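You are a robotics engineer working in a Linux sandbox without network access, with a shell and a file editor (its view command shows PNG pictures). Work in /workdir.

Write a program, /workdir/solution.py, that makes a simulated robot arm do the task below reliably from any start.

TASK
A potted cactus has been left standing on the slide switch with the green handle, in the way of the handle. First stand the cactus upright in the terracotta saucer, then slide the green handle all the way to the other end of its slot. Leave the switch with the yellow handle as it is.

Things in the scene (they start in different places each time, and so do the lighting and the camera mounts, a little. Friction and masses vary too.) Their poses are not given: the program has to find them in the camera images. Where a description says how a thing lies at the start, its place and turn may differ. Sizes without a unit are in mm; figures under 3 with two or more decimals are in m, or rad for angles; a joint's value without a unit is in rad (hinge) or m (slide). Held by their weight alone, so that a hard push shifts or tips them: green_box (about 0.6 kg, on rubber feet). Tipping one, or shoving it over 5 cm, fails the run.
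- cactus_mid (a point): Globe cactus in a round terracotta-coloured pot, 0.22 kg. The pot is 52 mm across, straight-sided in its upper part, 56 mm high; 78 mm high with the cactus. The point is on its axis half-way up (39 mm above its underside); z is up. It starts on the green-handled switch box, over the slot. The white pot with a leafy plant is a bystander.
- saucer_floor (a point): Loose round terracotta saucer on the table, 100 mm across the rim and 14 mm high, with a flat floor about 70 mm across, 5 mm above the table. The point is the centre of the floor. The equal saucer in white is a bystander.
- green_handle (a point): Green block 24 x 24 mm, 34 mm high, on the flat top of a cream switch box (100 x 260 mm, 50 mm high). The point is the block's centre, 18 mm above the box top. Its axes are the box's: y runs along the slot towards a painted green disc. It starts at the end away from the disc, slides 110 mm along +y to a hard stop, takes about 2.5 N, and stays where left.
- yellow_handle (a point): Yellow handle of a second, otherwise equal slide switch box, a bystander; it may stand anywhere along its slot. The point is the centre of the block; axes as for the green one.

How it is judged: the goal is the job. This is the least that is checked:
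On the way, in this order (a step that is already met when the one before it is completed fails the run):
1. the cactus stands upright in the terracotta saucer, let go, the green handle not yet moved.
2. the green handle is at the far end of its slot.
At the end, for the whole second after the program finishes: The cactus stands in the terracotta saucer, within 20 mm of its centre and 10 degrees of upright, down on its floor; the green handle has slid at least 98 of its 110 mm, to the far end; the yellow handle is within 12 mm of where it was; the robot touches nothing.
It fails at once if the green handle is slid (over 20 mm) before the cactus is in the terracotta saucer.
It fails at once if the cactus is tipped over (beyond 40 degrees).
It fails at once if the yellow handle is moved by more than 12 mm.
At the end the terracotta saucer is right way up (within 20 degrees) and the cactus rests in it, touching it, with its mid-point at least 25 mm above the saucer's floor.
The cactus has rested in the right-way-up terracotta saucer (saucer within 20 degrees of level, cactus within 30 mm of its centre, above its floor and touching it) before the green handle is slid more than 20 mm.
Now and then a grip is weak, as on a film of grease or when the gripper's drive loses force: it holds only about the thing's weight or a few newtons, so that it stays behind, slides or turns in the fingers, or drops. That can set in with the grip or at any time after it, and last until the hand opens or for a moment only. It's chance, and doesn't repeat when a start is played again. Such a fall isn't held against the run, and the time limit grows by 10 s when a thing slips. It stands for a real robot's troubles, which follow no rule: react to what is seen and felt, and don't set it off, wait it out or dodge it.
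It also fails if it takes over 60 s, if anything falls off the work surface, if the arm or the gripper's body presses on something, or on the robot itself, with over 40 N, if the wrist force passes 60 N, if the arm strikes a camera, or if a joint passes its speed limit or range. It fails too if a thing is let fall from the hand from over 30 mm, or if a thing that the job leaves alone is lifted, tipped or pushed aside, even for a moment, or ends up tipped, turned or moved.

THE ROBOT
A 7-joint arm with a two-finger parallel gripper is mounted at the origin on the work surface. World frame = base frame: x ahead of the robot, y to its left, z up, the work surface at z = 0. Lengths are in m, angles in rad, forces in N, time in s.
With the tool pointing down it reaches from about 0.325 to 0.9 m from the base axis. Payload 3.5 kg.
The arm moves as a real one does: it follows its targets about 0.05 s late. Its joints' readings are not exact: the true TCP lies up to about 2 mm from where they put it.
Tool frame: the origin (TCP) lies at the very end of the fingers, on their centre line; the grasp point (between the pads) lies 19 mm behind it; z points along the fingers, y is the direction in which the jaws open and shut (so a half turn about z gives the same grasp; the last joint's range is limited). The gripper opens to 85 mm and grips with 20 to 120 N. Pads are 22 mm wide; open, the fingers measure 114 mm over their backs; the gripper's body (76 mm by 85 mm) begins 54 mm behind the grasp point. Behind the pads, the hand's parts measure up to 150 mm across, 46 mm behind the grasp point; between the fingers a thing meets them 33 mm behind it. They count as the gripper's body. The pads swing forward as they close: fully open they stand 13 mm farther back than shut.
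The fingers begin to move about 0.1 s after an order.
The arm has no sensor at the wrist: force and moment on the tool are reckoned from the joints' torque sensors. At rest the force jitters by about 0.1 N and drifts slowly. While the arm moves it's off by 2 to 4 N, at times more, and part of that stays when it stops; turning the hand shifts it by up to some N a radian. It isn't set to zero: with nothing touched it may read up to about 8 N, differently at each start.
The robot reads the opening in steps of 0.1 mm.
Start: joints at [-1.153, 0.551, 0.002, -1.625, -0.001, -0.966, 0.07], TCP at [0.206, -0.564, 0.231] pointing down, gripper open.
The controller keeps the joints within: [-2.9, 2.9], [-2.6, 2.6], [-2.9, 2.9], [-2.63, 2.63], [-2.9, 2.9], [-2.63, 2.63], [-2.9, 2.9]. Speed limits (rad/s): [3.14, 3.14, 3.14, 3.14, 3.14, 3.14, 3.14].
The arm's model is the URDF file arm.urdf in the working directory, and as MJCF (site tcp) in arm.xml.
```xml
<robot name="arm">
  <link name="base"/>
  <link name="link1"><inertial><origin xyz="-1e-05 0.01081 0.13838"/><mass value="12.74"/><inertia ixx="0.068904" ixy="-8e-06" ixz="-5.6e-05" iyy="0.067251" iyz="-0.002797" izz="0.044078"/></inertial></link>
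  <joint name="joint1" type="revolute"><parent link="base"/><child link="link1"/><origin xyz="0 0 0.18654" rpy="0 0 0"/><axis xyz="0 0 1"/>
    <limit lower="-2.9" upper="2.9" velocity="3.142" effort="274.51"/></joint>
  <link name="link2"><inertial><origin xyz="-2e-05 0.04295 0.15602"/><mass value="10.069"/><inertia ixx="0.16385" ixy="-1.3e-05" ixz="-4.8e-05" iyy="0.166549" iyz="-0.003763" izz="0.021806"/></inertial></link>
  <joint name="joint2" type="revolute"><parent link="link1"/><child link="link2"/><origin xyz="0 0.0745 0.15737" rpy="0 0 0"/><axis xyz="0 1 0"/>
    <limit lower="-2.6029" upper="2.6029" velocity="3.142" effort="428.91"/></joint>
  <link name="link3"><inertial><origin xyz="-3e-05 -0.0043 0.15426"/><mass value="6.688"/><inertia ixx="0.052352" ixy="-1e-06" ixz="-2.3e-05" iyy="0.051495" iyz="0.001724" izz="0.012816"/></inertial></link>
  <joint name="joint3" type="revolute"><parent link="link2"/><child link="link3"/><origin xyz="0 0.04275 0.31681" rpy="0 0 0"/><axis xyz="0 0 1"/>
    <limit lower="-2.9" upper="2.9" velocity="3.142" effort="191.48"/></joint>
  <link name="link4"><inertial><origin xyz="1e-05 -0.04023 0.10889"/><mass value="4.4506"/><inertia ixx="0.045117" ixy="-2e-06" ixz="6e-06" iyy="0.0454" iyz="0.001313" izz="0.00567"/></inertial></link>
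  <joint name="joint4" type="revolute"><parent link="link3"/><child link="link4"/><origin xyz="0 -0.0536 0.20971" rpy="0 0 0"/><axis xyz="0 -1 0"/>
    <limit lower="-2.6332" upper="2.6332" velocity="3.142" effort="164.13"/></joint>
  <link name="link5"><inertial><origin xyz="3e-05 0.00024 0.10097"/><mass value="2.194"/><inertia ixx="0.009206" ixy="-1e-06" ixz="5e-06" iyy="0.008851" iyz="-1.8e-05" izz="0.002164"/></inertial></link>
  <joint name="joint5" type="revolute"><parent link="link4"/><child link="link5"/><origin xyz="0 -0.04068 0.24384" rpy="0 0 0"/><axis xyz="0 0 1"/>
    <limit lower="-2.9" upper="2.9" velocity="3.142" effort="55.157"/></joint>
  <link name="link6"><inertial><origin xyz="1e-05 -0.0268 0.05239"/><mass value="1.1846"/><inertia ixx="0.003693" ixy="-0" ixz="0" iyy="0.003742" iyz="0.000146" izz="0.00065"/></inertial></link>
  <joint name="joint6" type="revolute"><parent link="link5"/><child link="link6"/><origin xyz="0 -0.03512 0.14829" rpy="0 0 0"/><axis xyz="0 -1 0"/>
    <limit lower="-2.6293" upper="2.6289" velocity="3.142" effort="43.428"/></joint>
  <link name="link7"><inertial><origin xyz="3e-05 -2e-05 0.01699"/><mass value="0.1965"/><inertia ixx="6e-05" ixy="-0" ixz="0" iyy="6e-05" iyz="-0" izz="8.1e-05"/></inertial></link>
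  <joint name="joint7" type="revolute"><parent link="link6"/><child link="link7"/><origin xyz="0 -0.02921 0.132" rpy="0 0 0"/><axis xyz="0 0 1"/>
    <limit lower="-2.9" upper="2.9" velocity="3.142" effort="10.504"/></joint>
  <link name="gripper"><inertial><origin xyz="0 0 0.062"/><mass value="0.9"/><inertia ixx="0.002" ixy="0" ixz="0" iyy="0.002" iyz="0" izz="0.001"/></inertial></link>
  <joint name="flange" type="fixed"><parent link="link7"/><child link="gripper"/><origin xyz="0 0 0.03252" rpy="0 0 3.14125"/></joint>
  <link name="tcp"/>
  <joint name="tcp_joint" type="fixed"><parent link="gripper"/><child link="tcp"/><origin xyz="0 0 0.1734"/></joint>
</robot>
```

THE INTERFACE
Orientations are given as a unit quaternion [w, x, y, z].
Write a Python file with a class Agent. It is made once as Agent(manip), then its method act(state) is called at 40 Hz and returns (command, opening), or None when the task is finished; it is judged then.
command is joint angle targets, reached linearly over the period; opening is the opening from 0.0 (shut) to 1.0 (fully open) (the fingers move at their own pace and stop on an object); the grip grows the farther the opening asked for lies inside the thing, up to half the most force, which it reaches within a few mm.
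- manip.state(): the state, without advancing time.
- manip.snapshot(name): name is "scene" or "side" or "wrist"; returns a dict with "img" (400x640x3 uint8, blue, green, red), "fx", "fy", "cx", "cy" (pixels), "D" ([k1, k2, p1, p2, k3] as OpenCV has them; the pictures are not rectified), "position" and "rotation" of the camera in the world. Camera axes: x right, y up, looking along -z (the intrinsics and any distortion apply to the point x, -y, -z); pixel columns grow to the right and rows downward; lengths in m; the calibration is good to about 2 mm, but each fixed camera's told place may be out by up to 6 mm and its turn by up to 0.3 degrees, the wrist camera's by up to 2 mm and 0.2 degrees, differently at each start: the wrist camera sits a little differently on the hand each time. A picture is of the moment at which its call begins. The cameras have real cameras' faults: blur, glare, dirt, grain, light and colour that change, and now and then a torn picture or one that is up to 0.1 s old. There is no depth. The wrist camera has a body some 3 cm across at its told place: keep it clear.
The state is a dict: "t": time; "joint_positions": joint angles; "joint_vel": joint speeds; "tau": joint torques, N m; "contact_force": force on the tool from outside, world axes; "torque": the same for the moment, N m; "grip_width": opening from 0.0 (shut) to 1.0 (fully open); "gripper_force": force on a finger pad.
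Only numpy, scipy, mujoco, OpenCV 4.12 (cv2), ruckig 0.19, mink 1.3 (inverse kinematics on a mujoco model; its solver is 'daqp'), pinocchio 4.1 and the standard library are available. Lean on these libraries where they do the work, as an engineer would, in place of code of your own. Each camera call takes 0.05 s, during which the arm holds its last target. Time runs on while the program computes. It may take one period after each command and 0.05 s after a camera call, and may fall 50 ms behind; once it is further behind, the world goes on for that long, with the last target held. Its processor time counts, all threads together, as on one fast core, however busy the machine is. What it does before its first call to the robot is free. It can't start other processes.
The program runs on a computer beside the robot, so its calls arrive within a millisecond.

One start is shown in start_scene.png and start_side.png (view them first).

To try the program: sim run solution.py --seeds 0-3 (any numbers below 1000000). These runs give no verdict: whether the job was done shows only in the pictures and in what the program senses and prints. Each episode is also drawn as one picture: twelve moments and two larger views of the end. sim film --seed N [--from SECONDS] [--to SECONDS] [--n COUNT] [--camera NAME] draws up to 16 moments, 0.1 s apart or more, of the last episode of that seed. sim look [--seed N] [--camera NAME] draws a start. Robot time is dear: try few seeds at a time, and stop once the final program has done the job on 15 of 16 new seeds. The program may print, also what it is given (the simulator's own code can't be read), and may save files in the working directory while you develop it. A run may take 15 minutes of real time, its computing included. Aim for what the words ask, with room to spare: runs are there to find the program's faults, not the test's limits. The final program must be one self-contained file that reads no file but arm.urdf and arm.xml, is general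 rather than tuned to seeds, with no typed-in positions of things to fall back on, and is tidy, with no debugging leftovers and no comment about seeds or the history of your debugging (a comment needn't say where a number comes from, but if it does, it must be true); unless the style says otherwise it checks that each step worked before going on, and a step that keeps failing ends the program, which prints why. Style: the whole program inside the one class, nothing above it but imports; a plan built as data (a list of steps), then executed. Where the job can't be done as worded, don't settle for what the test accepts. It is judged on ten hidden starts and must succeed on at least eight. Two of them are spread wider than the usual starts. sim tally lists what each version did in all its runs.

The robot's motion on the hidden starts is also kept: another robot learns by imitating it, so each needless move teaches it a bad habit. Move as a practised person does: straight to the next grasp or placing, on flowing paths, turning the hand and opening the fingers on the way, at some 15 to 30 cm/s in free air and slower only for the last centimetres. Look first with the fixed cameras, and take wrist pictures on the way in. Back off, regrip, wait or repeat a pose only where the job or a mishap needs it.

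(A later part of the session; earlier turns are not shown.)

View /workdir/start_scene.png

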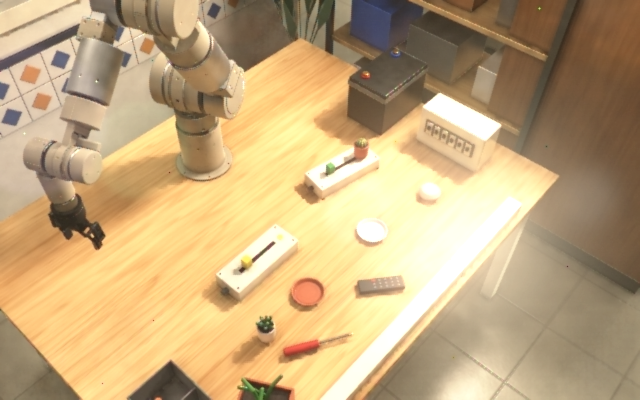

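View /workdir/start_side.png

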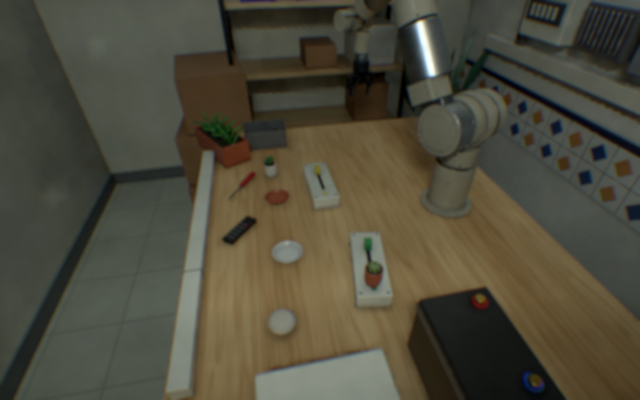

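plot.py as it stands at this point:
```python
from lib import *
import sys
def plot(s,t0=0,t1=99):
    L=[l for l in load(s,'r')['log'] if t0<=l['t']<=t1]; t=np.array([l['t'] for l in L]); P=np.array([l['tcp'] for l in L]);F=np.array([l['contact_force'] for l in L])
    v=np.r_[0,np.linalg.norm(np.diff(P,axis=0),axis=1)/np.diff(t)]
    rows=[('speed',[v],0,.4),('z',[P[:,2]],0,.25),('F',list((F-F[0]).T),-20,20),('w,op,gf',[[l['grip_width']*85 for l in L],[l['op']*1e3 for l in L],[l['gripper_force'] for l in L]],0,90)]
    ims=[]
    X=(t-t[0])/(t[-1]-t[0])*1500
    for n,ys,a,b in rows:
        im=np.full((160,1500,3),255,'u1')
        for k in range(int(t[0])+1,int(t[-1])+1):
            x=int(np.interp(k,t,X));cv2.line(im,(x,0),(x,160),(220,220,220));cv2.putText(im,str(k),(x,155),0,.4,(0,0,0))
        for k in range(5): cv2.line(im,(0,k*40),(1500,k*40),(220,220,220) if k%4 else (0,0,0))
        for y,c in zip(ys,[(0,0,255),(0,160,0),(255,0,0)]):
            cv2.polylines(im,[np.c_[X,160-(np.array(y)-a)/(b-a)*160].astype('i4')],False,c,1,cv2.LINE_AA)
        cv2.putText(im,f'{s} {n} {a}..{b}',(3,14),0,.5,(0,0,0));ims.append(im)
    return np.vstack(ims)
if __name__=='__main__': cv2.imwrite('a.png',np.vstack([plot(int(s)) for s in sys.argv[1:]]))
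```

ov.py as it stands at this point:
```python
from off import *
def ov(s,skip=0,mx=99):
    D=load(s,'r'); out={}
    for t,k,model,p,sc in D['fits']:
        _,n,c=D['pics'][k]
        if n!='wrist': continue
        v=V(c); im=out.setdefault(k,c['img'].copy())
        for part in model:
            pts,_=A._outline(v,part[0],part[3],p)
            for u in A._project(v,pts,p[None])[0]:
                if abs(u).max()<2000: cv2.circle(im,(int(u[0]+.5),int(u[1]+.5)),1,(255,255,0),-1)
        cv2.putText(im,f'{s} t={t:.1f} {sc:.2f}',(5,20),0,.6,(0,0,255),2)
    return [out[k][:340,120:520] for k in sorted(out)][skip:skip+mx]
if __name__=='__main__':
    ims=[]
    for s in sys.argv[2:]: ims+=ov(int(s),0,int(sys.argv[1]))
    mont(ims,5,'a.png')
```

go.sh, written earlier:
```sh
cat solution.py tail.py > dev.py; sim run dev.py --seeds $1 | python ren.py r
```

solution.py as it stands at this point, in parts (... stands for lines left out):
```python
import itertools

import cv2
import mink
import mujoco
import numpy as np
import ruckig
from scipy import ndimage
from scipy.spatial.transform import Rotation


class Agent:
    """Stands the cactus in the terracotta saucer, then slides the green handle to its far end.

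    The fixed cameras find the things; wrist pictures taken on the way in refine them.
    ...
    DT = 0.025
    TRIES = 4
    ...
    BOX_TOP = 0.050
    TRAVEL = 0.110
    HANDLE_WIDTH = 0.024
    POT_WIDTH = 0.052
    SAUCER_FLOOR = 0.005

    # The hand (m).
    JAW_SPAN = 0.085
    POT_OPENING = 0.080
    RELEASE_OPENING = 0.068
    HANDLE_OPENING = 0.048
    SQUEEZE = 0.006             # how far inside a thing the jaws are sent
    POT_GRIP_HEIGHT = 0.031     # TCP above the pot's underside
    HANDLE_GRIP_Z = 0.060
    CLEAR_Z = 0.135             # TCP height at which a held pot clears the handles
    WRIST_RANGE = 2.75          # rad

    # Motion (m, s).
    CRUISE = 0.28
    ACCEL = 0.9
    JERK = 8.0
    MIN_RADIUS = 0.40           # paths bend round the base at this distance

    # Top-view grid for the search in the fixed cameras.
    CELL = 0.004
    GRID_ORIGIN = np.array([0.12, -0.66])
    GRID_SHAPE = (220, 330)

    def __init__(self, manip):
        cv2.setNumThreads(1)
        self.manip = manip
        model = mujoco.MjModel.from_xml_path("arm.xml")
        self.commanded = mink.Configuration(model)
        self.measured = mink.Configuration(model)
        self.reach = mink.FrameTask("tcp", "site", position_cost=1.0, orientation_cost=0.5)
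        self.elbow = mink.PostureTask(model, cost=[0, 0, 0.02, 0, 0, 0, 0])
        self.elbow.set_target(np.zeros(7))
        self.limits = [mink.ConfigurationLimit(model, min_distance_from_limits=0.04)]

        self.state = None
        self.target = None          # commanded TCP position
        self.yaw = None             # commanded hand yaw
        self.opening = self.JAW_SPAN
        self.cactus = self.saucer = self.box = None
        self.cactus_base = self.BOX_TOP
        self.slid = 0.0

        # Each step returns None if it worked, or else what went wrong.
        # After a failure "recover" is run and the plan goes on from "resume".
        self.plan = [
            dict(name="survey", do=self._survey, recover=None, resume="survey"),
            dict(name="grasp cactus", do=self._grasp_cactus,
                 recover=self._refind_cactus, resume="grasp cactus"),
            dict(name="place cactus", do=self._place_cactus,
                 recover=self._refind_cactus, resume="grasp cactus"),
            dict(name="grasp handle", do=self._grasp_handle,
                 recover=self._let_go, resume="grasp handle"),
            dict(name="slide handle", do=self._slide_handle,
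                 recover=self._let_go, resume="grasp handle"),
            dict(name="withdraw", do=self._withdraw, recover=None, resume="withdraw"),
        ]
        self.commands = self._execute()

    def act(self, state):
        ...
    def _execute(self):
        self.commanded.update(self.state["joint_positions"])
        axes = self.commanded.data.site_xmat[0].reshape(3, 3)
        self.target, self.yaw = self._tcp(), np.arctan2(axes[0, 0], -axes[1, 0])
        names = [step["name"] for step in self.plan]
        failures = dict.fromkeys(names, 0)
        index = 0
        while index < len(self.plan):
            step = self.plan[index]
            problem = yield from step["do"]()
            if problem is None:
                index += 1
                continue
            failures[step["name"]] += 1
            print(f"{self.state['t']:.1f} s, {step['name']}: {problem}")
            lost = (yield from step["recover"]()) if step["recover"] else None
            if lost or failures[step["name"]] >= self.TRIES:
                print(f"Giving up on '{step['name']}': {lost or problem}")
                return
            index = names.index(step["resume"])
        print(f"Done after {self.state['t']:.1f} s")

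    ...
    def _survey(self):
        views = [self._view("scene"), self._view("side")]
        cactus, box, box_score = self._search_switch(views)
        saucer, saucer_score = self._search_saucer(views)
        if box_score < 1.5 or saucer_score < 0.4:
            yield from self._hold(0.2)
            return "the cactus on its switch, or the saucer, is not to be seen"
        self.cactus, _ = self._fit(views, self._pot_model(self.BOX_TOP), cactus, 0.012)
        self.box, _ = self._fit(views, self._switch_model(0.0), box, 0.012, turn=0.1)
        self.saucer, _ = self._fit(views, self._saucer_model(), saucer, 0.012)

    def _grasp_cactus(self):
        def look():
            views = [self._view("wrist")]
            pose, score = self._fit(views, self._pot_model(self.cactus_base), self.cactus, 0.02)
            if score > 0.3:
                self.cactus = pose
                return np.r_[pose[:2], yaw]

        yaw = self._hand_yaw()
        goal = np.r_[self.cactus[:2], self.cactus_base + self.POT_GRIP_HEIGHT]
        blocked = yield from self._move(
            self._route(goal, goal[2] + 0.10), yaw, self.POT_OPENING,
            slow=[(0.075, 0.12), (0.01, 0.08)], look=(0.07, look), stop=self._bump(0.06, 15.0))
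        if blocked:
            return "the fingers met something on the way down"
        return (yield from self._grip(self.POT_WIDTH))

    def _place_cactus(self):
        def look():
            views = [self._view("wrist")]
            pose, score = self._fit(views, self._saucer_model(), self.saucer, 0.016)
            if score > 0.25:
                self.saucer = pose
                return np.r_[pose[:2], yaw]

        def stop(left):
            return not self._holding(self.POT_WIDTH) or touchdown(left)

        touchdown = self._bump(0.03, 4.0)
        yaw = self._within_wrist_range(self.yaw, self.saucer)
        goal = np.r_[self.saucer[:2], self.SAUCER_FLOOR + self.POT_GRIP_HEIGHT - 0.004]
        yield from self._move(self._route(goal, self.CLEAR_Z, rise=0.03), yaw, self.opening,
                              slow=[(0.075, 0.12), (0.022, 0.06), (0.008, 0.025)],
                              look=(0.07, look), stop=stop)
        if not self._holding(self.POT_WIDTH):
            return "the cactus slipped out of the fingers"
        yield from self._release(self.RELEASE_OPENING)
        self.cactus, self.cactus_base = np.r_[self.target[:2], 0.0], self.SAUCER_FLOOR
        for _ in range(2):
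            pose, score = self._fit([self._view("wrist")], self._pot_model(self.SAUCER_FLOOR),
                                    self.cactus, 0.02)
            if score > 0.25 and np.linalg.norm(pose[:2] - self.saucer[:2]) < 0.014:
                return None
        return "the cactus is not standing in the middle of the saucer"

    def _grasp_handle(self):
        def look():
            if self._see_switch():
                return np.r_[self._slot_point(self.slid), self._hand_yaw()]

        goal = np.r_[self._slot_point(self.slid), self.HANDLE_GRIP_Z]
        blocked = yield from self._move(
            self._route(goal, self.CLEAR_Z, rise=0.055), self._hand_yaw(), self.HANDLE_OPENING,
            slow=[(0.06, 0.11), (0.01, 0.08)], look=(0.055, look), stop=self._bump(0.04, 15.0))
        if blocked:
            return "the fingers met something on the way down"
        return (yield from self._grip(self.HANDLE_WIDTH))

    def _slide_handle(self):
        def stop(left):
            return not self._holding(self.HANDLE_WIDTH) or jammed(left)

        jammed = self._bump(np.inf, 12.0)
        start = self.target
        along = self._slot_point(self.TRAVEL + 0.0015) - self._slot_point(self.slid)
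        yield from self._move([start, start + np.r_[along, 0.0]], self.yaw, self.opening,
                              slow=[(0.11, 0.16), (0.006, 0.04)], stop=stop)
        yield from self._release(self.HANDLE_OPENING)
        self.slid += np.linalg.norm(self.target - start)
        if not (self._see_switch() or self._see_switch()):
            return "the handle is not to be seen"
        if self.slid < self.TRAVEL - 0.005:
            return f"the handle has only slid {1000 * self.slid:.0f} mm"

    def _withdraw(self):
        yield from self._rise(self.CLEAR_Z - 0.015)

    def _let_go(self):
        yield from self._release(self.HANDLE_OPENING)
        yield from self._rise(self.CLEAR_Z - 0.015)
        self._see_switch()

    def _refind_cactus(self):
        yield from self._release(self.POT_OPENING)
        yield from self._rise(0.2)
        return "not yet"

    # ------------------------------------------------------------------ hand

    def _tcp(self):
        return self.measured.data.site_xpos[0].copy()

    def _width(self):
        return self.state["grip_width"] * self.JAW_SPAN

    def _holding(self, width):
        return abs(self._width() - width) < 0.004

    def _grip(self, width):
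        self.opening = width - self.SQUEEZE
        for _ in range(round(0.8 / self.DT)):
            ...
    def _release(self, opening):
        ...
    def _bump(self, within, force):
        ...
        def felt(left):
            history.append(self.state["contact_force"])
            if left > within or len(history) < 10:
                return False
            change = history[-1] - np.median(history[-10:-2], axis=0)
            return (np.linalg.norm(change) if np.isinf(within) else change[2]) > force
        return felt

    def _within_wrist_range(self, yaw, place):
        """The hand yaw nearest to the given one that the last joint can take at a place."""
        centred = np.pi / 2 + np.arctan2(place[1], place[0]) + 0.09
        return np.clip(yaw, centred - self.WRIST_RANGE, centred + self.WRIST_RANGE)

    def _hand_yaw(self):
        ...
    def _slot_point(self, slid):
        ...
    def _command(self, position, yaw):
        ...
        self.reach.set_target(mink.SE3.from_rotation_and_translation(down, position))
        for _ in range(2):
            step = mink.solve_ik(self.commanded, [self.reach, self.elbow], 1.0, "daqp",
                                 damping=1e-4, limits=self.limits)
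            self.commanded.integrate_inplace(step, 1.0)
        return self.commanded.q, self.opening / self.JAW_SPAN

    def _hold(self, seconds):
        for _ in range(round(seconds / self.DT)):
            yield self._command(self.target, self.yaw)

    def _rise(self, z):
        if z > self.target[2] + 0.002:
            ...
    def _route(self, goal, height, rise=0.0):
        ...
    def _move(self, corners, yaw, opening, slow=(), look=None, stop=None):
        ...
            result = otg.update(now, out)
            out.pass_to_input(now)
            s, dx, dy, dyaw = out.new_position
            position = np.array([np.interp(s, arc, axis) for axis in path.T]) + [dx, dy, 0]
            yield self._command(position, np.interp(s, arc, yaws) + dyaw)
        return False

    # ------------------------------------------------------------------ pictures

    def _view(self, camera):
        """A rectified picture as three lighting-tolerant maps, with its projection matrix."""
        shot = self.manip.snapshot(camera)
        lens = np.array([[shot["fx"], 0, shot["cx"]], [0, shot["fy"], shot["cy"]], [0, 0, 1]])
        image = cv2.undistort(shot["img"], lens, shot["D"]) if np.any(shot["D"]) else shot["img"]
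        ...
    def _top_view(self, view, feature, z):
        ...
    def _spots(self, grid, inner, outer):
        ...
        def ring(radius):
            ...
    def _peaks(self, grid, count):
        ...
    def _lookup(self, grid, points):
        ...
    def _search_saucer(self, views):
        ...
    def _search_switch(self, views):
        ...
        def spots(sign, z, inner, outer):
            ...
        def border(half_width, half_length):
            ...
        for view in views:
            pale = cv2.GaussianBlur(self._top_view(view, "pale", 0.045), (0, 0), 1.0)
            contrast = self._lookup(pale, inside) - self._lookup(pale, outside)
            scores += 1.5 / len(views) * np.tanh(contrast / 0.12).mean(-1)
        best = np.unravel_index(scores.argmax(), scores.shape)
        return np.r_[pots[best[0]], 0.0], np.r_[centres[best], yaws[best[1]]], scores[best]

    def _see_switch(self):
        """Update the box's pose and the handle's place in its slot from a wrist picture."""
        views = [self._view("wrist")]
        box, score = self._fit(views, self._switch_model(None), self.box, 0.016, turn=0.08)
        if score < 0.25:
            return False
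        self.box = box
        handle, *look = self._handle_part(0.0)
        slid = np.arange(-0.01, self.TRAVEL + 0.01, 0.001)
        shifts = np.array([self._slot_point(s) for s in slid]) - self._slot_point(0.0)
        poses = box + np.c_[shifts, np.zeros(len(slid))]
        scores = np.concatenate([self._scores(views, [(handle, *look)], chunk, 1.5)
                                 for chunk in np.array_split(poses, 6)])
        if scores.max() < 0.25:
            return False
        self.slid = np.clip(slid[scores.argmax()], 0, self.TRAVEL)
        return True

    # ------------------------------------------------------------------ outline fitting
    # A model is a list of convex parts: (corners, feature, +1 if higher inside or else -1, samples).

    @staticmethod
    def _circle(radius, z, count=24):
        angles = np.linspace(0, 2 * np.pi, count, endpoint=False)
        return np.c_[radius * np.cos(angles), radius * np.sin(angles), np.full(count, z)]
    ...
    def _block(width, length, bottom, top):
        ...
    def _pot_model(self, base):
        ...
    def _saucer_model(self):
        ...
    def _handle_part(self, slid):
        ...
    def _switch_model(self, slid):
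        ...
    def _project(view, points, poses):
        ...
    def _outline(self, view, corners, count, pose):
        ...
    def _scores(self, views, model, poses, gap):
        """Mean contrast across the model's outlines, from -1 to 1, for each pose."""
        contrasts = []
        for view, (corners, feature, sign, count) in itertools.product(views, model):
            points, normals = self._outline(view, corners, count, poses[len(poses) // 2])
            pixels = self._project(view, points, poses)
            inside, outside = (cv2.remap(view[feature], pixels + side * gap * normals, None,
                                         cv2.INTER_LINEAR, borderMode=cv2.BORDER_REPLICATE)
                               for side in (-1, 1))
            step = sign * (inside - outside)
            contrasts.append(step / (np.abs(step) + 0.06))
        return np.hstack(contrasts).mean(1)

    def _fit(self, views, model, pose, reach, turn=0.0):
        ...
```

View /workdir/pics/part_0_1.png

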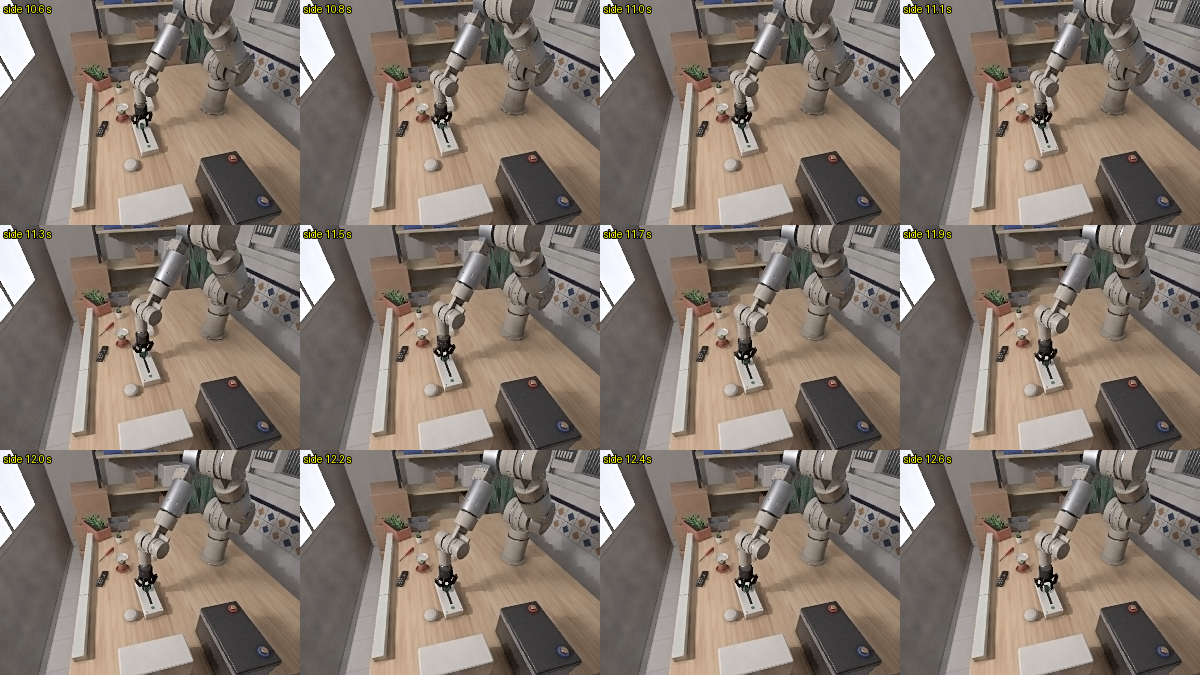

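```bash
cd /workdir; python - <<'E'
s=open('solution.py').read()
def sub(a,b,new):
    global s
    i=s.index(a); j=s.index(b,i); s=s[:i]+new+s[j:]
s=s.replace("from scipy.spatial.transform","from scipy.interpolate import BSpline\nfrom scipy.spatial.transform")
sub("    HANDLE_OPENING =","    WRIST_RANGE",'''    PUSH_OPENING = 0.006
    PAD_WIDTH = 0.022
    SQUEEZE = 0.006             # how far inside the pot the jaws are sent
    POT_GRIP_HEIGHT = 0.031     # TCP above the pot's underside
    PUSH_Z = 0.062
    CLEAR_Z = 0.14              # TCP height at which a held pot clears the handles
''')
s=s.replace("    JERK = 8.0\n","")
s=s.replace("    # Top-view grid","    SEEN = 0.3                  # least outline score of a thing that is really there\n\n    # Top-view grid")
sub('            dict(name="grasp handle"','        self.commands =','''            dict(name="push handle", do=self._push_handle, recover=None, resume="push handle"),
        ]
''')
s=s.replace("        self.slid = 0.0\n","        self.slid = 0.0             # how far the handle is along its slot\n        self.off_centre = 0.0       # of the held pot, along the tool's x axis\n")
sub("        self.commanded.update(self.state","        names =","")
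s=s.replace('''self._view("side")]
        cactus, box''','''self._view("side")]
        self._take_over()
        cactus, box''')
sub("    def _grasp_cactus","    # ------------------------------------------------------------------ hand",'''    def _grasp_cactus(self):
        def look():
            if self._see_cactus_and_box():
                return np.r_[self.cactus[:2], goal[2]]

        goal = np.r_[self.cactus[:2], self.cactus_base + self.POT_GRIP_HEIGHT]
        path = self._route(goal, max(goal[2] + 0.11, self.CLEAR_Z), rise=0.0, drop=0.05)
        blocked = yield from self._move(
            path, self._hand_yaw(), self.POT_OPENING, slow=[(0.08, 0.13), (0.015, 0.07)],
            look=(0.07, look), stop=self._bump(0.06, 15.0))
        if blocked:
            return "the fingers met something on the way down"
        self.opening = self.POT_WIDTH - self.SQUEEZE
        yield from self._hold(0.8, until=lambda: self.state["gripper_force"] > 25.0)
        if not self._holding():
            return f"the jaws shut to {1000 * self._width():.0f} mm, which is not the pot"
        self._see_cactus_and_box()
        self.off_centre = (self.cactus[:2] - self.target[:2]) @ self._tool_x(self.yaw)

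    def _place_cactus(self):
        def aim():
            place = self.saucer[:2] - self.off_centre * self._tool_x(yaw)
            return np.r_[place, self.SAUCER_FLOOR + self.POT_GRIP_HEIGHT - 0.004]

        def look():
            pose, score = self._fit([self._view("wrist")], self._saucer_model(), self.saucer, 0.016)
            if score > self.SEEN:
                self.saucer = pose
                return aim()

        def stop(left):
            return not self._holding() or touchdown(left)

        touchdown = self._bump(0.03, 5.0)
        yaw = self._within_wrist_range(self.yaw, self.saucer)
        yield from self._move(self._route(aim(), self.CLEAR_Z, rise=0.025, drop=0.04), yaw,
                              self.opening, slow=[(0.08, 0.13), (0.022, 0.06), (0.008, 0.03)],
                              look=(0.07, look), stop=stop)
        if not self._holding():
            return "the cactus slipped out of the fingers"
        yield from self._release(self.RELEASE_OPENING)
        self.cactus, self.cactus_base = self.saucer, self.SAUCER_FLOOR
        for _ in range(2):
            pose, score = self._fit([self._view("wrist")], self._pot_model(self.SAUCER_FLOOR),
                                    self.saucer, 0.02)
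            if score > 0.2 and np.linalg.norm(pose[:2] - self.saucer[:2]) < 0.014:
                return None
        return "the cactus is not standing in the middle of the saucer"

    def _push_handle(self):
        """Push with the shut fingertips: a grip would take the box's weight off its feet."""
        def fingertips(slid, above=0.0):
            behind = (self.HANDLE_WIDTH + self.PAD_WIDTH) / 2
            return np.r_[self._slot_point(slid - behind), self.PUSH_Z + above]

        turn = [fingertips(self.slid - 0.014, 0.016), fingertips(self.slid - 0.014),
                fingertips(self.slid)]
        end = fingertips(self.TRAVEL + 0.0025)
        path = np.vstack([self._route(turn[0], self.CLEAR_Z, rise=0.05, drop=0.012),
                          self._curve(turn), end])
        push = np.linalg.norm(end - turn[-1])
        yield from self._move(path, self._hand_yaw(), self.PUSH_OPENING,
                              slow=[(push + 0.04, 0.15), (0.012, 0.05)],
                              stop=self._bump(push + 0.05, 15.0))

        back = self.target + fingertips(0.0) - fingertips(0.01)
        path = self._curve([self.target, back + [0, 0, 0.01], np.r_[back[:2], self.CLEAR_Z - 0.01]])
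        yield from self._move(path, self.yaw, self.POT_OPENING)
        yield from self._release(self.POT_OPENING)
        if not (self._see_handle() or self._see_handle()):
            return "the handle is not to be seen"
        if self.slid < self.TRAVEL - 0.005:
            return f"the handle has only slid {1000 * self.slid:.0f} mm"

    def _refind_cactus(self):
        yield from self._release(self.POT_OPENING)
        yield from self._rise(0.2)
        self._view("wrist"), self._view("scene"), self._view("side")
        return "not yet"

''')
sub("    def _holding","    def _within_wrist",'''    def _holding(self):
        return abs(self._width() - self.POT_WIDTH) < 0.004

    @staticmethod
    def _tool_x(yaw):
        return np.array([np.sin(yaw), -np.cos(yaw)])

    def _release(self, opening):
        self.opening = opening
        yield from self._hold(0.8, until=lambda: self._width() > opening - 0.004)

    def _bump(self, within, force):
        """A test for a sudden upward force on the tool over the last stretch of a move."""
        history = []

        def felt(left):
            history.append(self.state["contact_force"][2])
            return left < within and len(history) > 8 and history[-1] - np.median(history[-9:-1]) > force
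        return felt

''')
sub("    def _hold(","    # ------------------------------------------------------------------ pictures",'''    def _take_over(self):
        """Start commanding from where the arm now stands."""
        self.commanded.update(self.manip.state()["joint_positions"])
        axes = self.commanded.data.site_xmat[0].reshape(3, 3)
        self.target = self.commanded.data.site_xpos[0].copy()
        self.yaw = np.arctan2(axes[0, 0], -axes[1, 0])

    def _hold(self, seconds, until=lambda: False):
        for _ in range(round(seconds / self.DT)):
            if until():
                return
            yield self._command(self.target, self.yaw)

    def _rise(self, z):
        if z > self.target[2] + 0.002:
            path = np.array([self.target, np.r_[self.target[:2], z]])
            yield from self._move(path, self.yaw, self.opening)

    @staticmethod
    def _curve(controls):
        knots = np.r_[0, 0, np.linspace(0, 1, len(controls) - 1), 1, 1]
        return BSpline(knots, np.array(controls), 2)(np.linspace(0, 1, 300))

    def _route(self, goal, height, rise, drop):
        """A path that rises straight, arches across at a height and drops straight to a goal."""
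        start, over = self.target, np.r_[goal[:2], height]
        distance = np.linalg.norm(goal[:2] - start[:2])
        if distance < 0.04 and start[2] > goal[2] + drop:
            last = goal + [0, 0, min(drop, (start[2] - goal[2]) / 2)]
            middle = np.r_[goal[:2], (start[2] + last[2]) / 2]
            return np.vstack([self._curve([start, middle, last]), goal])
        controls = [start]
        if start[2] < height - 0.02:
            controls = [start + [0, 0, min(rise, (height - start[2]) / 2)], np.r_[start[:2], height]]
        top, across = controls[-1], over - controls[-1]
        if distance > 0.22:
            share = min(0.45, 0.2 / distance)
            for point in (top + share * across, over - share * across):
                point[:2] *= max(1.0, self.MIN_RADIUS / np.linalg.norm(point[:2]))
                controls.append(point)
        return np.vstack([start, self._curve(controls + [over, goal + [0, 0, drop]]), goal])

    def _move(self, path, yaw, opening, slow=(), look=None, stop=None):
        """Follow a path, turning the hand and setting the jaws on the way.

        slow: (distance from the end, speed limit) pairs.
        look: (distance from the end, function giving a better end point, or None to look again).
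        stop: function of the distance left; if it ends the move, True is returned.
        """
        knots = np.r_[0, np.cumsum(np.linalg.norm(np.diff(path, axis=0), axis=1) + 1e-9)]
        length = knots[-1]
        arc = np.linspace(0, length, int(length / 0.001) + 3)
        path = np.column_stack([np.interp(arc, knots, axis) for axis in path.T])

        # The hand turns while it travels level and high, not while it is down among the things.
        level = np.linalg.norm(np.gradient(path[:, :2], axis=0), axis=1) * (path[:, 2] > 0.1)
        level = np.cumsum(level + 0.05 * arc[1] * (path[:, 2] > 0.1) + 1e-9)
        level = (level - level[0]) / (level[-1] - level[0])
        yaws = self.yaw + (yaw - self.yaw) * level ** 2 * (3 - 2 * level)

        bend = np.linalg.norm(np.gradient(np.gradient(path, arc, axis=0), arc, axis=0), axis=1)
        speed = np.minimum(self.CRUISE, np.sqrt(1.0 / (bend + 1e-3)))
        speed = np.minimum(speed, 1.5 / (np.abs(np.gradient(yaws, arc)) + 1e-3))
        for left, limit in slow:
            speed[length - arc <= left] = np.minimum(speed, limit)[length - arc <= left]
        speed[[0, -1]] = 0.0
        ramp = 2 * self.ACCEL * arc
        squared = np.minimum.accumulate(speed ** 2 - ramp) + ramp
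        squared = np.minimum.accumulate((squared + ramp)[::-1])[::-1] - ramp
        speed = np.sqrt(np.maximum(squared, 0))
        times = np.r_[0, np.cumsum(2 * np.diff(arc) / (speed[1:] + speed[:-1]))]
        ticks = np.arange(-2 * self.DT, times[-1] + 3 * self.DT, self.DT)
        progress = ndimage.uniform_filter1d(np.interp(ticks, times, arc), 5, mode="nearest")

        # What the wrist camera finds is blended in as a smoothly growing offset.
        otg = ruckig.Ruckig(3, self.DT)
        offset, out = ruckig.InputParameter(3), ruckig.OutputParameter(3)
        offset.max_velocity, offset.max_acceleration, offset.max_jerk = [0.08] * 3, [0.6] * 3, [8.0] * 3
        settled = True
        for s in itertools.chain(progress[1:], itertools.takewhile(lambda _: not settled,
                                                                   itertools.repeat(length))):
            left = length - s
            if stop and stop(left):
                self.target = self._tcp()
                return True
            if look and 0.03 < left < look[0]:
                better = look[1]()
                if better is None:
                    look = (left - 0.012, look[1])
                else:
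                    offset.target_position, look = better - path[-1], None
            if np.interp(s, arc, level) > 0.2:
                self.opening = opening
            settled = otg.update(offset, out) != ruckig.Result.Working
            out.pass_to_input(offset)
            position = np.array([np.interp(s, arc, axis) for axis in path.T]) + out.new_position
            yield self._command(position, np.interp(s, arc, yaws))
        return False

''')
sub("    def _see_switch","    # ------------------------------------------------------------------ outline",'''    def _see_cactus_and_box(self):
        """Refine both poses from one wrist picture; tells whether the cactus was seen."""
        views = [self._view("wrist")]
        box, score = self._fit(views, self._switch_model(self.slid), self.box, 0.016, turn=0.06)
        if score > self.SEEN:
            self.box = box
        cactus, score = self._fit(views, self._pot_model(self.cactus_base), self.cactus, 0.02)
        if score > self.SEEN:
            self.cactus = cactus
        return score > self.SEEN

    def _see_handle(self):
        """Measure the box's pose and the handle's place in its slot from a wrist picture."""
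        def along_slot(model, shifts):
            poses = self.box + np.outer(shifts, np.r_[-self._tool_x(self.box[2]), 0.0])
            scores = np.concatenate([self._scores(views, model, chunk, 1.5)
                                     for chunk in np.array_split(poses, 6)])
            return shifts[scores.argmax()], poses[scores.argmax()], scores.max()

        views, model = [self._view("wrist")], self._switch_model(None)
        _, box, _ = along_slot(model, np.arange(-0.01, 0.05, 0.001))
        box, score = self._fit(views, model, box, 0.01, turn=0.06)
        if score < self.SEEN:
            return False
        self.box = box
        slid, _, score = along_slot([self._handle_part(0.0)], np.arange(-0.004, self.TRAVEL + 0.005, 0.001))
        if score > self.SEEN:
            self.slid = slid
        return score > self.SEEN

''')
s=s.replace("cv2.INTER_LINEAR, borderMode=cv2.BORDER_REPLICATE)\n                               for side","cv2.INTER_LINEAR, borderValue=np.nan)\n                               for side")
s=s.replace("        return np.hstack(contrasts).mean(1)","        contrasts = np.hstack(contrasts)\n        in_picture = np.isfinite(contrasts[len(poses) // 2]).sum()\n        return np.nansum(contrasts, 1) / max(in_picture, 0.6 * contrasts.shape[1])")
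open('solution.py','w').write(s)
E
sed -i 's/_see_switch/_see_handle/g' tail.py; sed -i 's/(5,20)/(125,20)/' ov.py
bash go.sh 0-3; python plot.py 0 1; cp a.png b.png; python ov.py 5 0 1 2 3
```

View /workdir/b.png

View /workdir/a.png

```text
seed 0: ran (15.73 s, 0.06 s of it while the program computed)
  peaks (forces smoothed over 0.04 s; joint_speed as a share of its limit): {'wrist_N': 14.4, 'joint_speed': 0.38}
  printed:
      fit t=0.00 n=2/80 [475 -124 0] d=[-0.5 8.1 0.0] sc=0.28
      fit t=0.00 n=2/132 [459 -167 -24] d=[-2.3 -2.9 0.0] sc=0.47
      fit t=0.00 n=2/60 [652 -68 0] d=[0.1 -3.5 0.0] sc=0.52
      fit t=2.33 n=1/132 [466 -171 -24] d=[6.9 -4.6 0.1] sc=0.48
      fit t=2.33 n=1/80 [484 -127 0] d=[8.6 -2.9 0.0] sc=0.60
      fit t=3.46 n=1/132 [465 -174 -24] d=[-1.5 -2.3 0.1] sc=0.35
      fit t=3.46 n=1/80 [483 -126 0] d=[-1.0 1.0 0.0] sc=0.42
      fit t=4.66 n=1/60 [657 -71 0] d=[5.4 -3.8 0.0] sc=0.35
      fit t=5.76 n=1/80 [656 -70 0] d=[-1.9 1.0 0.0] sc=0.32
      fit t=9.86 n=1/108 [489 -122 -24] d=[4.3 6.7 0.0] sc=0.36
      switch True 60.0
    9.9 s, push handle: the handle has only slid 60 mm
      fit t=12.13 n=1/108 [515 -76 -23] d=[8.6 5.7 0.3] sc=0.47
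      switch True 64.0
    12.1 s, push handle: the handle has only slid 64 mm
      fit t=14.38 n=1/108 [520 -76 -22] d=[3.8 -1.4 1.5] sc=0.63
      switch True 110.0
    Done after 14.4 s
seed 1: ran (18.88 s, 0.06 s of it while the program computed)
  peaks (forces smoothed over 0.04 s; joint_speed as a share of its limit): {'wrist_N': 7.96, 'joint_speed': 0.25}
  printed:
      fit t=0.00 n=2/80 [576 223 0] d=[-4.0 -1.1 0.0] sc=0.37
      fit t=0.00 n=2/132 [573 203 3] d=[-5.1 5.7 7.4] sc=0.54
      fit t=0.00 n=2/60 [686 -25 0] d=[1.7 -5.2 0.0] sc=0.58
      fit t=3.58 n=1/132 [575 206 3] d=[1.5 3.8 0.0] sc=0.61
      fit t=3.58 n=1/80 [578 227 0] d=[1.9 3.9 0.0] sc=0.63
      fit t=4.73 n=1/132 [574 207 4] d=[-0.8 0.8 0.3] sc=0.40
      fit t=4.73 n=1/80 [578 227 0] d=[0.0 0.0 0.0] sc=0.50
      fit t=6.33 n=1/60 [688 -18 0] d=[2.3 7.7 0.0] sc=0.50
      fit t=7.43 n=1/80 [689 -16 0] d=[1.0 2.0 0.0] sc=0.36
      fit t=11.06 n=1/108 [572 258 4] d=[1.4 1.9 0.0] sc=0.60
      switch True 66.0
    11.1 s, push handle: the handle has only slid 66 mm
      fit t=13.31 n=1/108 [573 296 4] d=[3.8 0.5 0.0] sc=0.63
      switch True 79.0
    13.3 s, push handle: the handle has only slid 79 mm
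      fit t=15.46 n=1/108 [575 322 4] d=[3.8 0.9 0.0] sc=0.68
      switch True 90.0
    15.5 s, push handle: the handle has only slid 90 mm
      fit t=17.53 n=1/108 [576 341 4] d=[1.4 0.5 0.0] sc=0.68
      switch True 98.0
    17.5 s, push handle: the handle has only slid 98 mm
    Giving up on 'push handle': the handle has only slid 98 mm
seed 2: ran (14.08 s, 0.06 s of it while the program computed)
  peaks (forces smoothed over 0.04 s; joint_speed as a share of its limit): {'wrist_N': 11.15, 'joint_speed': 0.29}
  printed:
      fit t=0.00 n=2/80 [515 -38 0] d=[-4.6 10.4 0.0] sc=0.26
      fit t=0.00 n=2/132 [513 -109 -5] d=[-2.9 -1.7 -1.3] sc=0.48
      fit t=0.00 n=2/60 [719 53 0] d=[-1.1 0.5 0.0] sc=0.59
      fit t=2.66 n=1/132 [512 -114 -5] d=[-0.8 -5.4 0.0] sc=0.34
      fit t=2.66 n=1/80 [520 -44 0] d=[4.7 -6.7 0.0] sc=0.45
      fit t=3.81 n=1/132 [513 -114 -6] d=[0.8 0.0 -0.3] sc=0.30
      fit t=3.81 n=1/80 [520 -44 0] d=[0.0 0.0 0.0] sc=0.28
      fit t=5.26 n=1/60 [718 49 0] d=[-0.8 -3.1 0.0] sc=0.44
      fit t=6.33 n=1/80 [717 50 0] d=[-1.0 1.0 0.0] sc=0.35
      fit t=10.56 n=1/108 [518 -75 -5] d=[2.4 -0.5 0.0] sc=0.42
      switch True 77.0
    10.6 s, push handle: the handle has only slid 77 mm
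      fit t=12.73 n=1/108 [522 -72 -4] d=[2.9 -1.0 1.1] sc=0.51
      switch True 110.0
    Done after 12.7 s
seed 3: ran (19.21 s, 0.06 s of it while the program computed)
  peaks (forces smoothed over 0.04 s; joint_speed as a share of its limit): {'wrist_N': 7.32, 'joint_speed': 0.23}
  printed:
      fit t=0.00 n=2/80 [496 251 0] d=[-4.0 -1.1 0.0] sc=0.32
      fit t=0.00 n=2/132 [513 223 20] d=[0.6 3.4 0.0] sc=0.53
      fit t=0.00 n=2/60 [666 -9 0] d=[2.3 -5.2 0.0] sc=0.62
      fit t=3.56 n=1/132 [513 228 20] d=[0.0 5.4 0.0] sc=0.61
      fit t=3.56 n=1/80 [496 254 0] d=[0.0 2.9 0.0] sc=0.63
      fit t=4.71 n=1/132 [513 226 20] d=[0.8 -1.5 -0.3] sc=0.43
      fit t=4.71 n=1/80 [495 254 0] d=[-1.0 0.0 0.0] sc=0.51
      fit t=6.43 n=1/60 [665 -2 0] d=[-1.5 6.9 0.0] sc=0.48
      fit t=7.53 n=1/80 [664 -2 0] d=[-1.0 0.0 0.0] sc=0.35
      fit t=11.21 n=1/108 [495 281 20] d=[-2.4 10.0 0.0] sc=0.51
      switch True 59.0
    11.2 s, push handle: the handle has only slid 59 mm
      fit t=13.51 n=1/108 [485 324 20] d=[4.3 1.4 0.0] sc=0.58
      switch True 71.0
    13.5 s, push handle: the handle has only slid 71 mm
      fit t=15.73 n=1/108 [478 355 20] d=[3.8 1.9 0.0] sc=0.61
      switch True 84.0
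    15.7 s, push handle: the handle has only slid 84 mm
      fit t=17.86 n=1/108 [473 374 20] d=[1.4 0.9 0.0] sc=0.66
      switch True 95.0
    17.9 s, push handle: the handle has only slid 95 mm
    Giving up on 'push handle': the handle has only slid 95 mm
seed 0 drawn, picture: /workdir/pics/film_40_0.png
seed 1 drawn, picture: /workdir/pics/film_40_1.png
seed 2 drawn, picture: /workdir/pics/film_40_2.png
seed 3 drawn, picture: /workdir/pics/film_40_3.png
4 run
```

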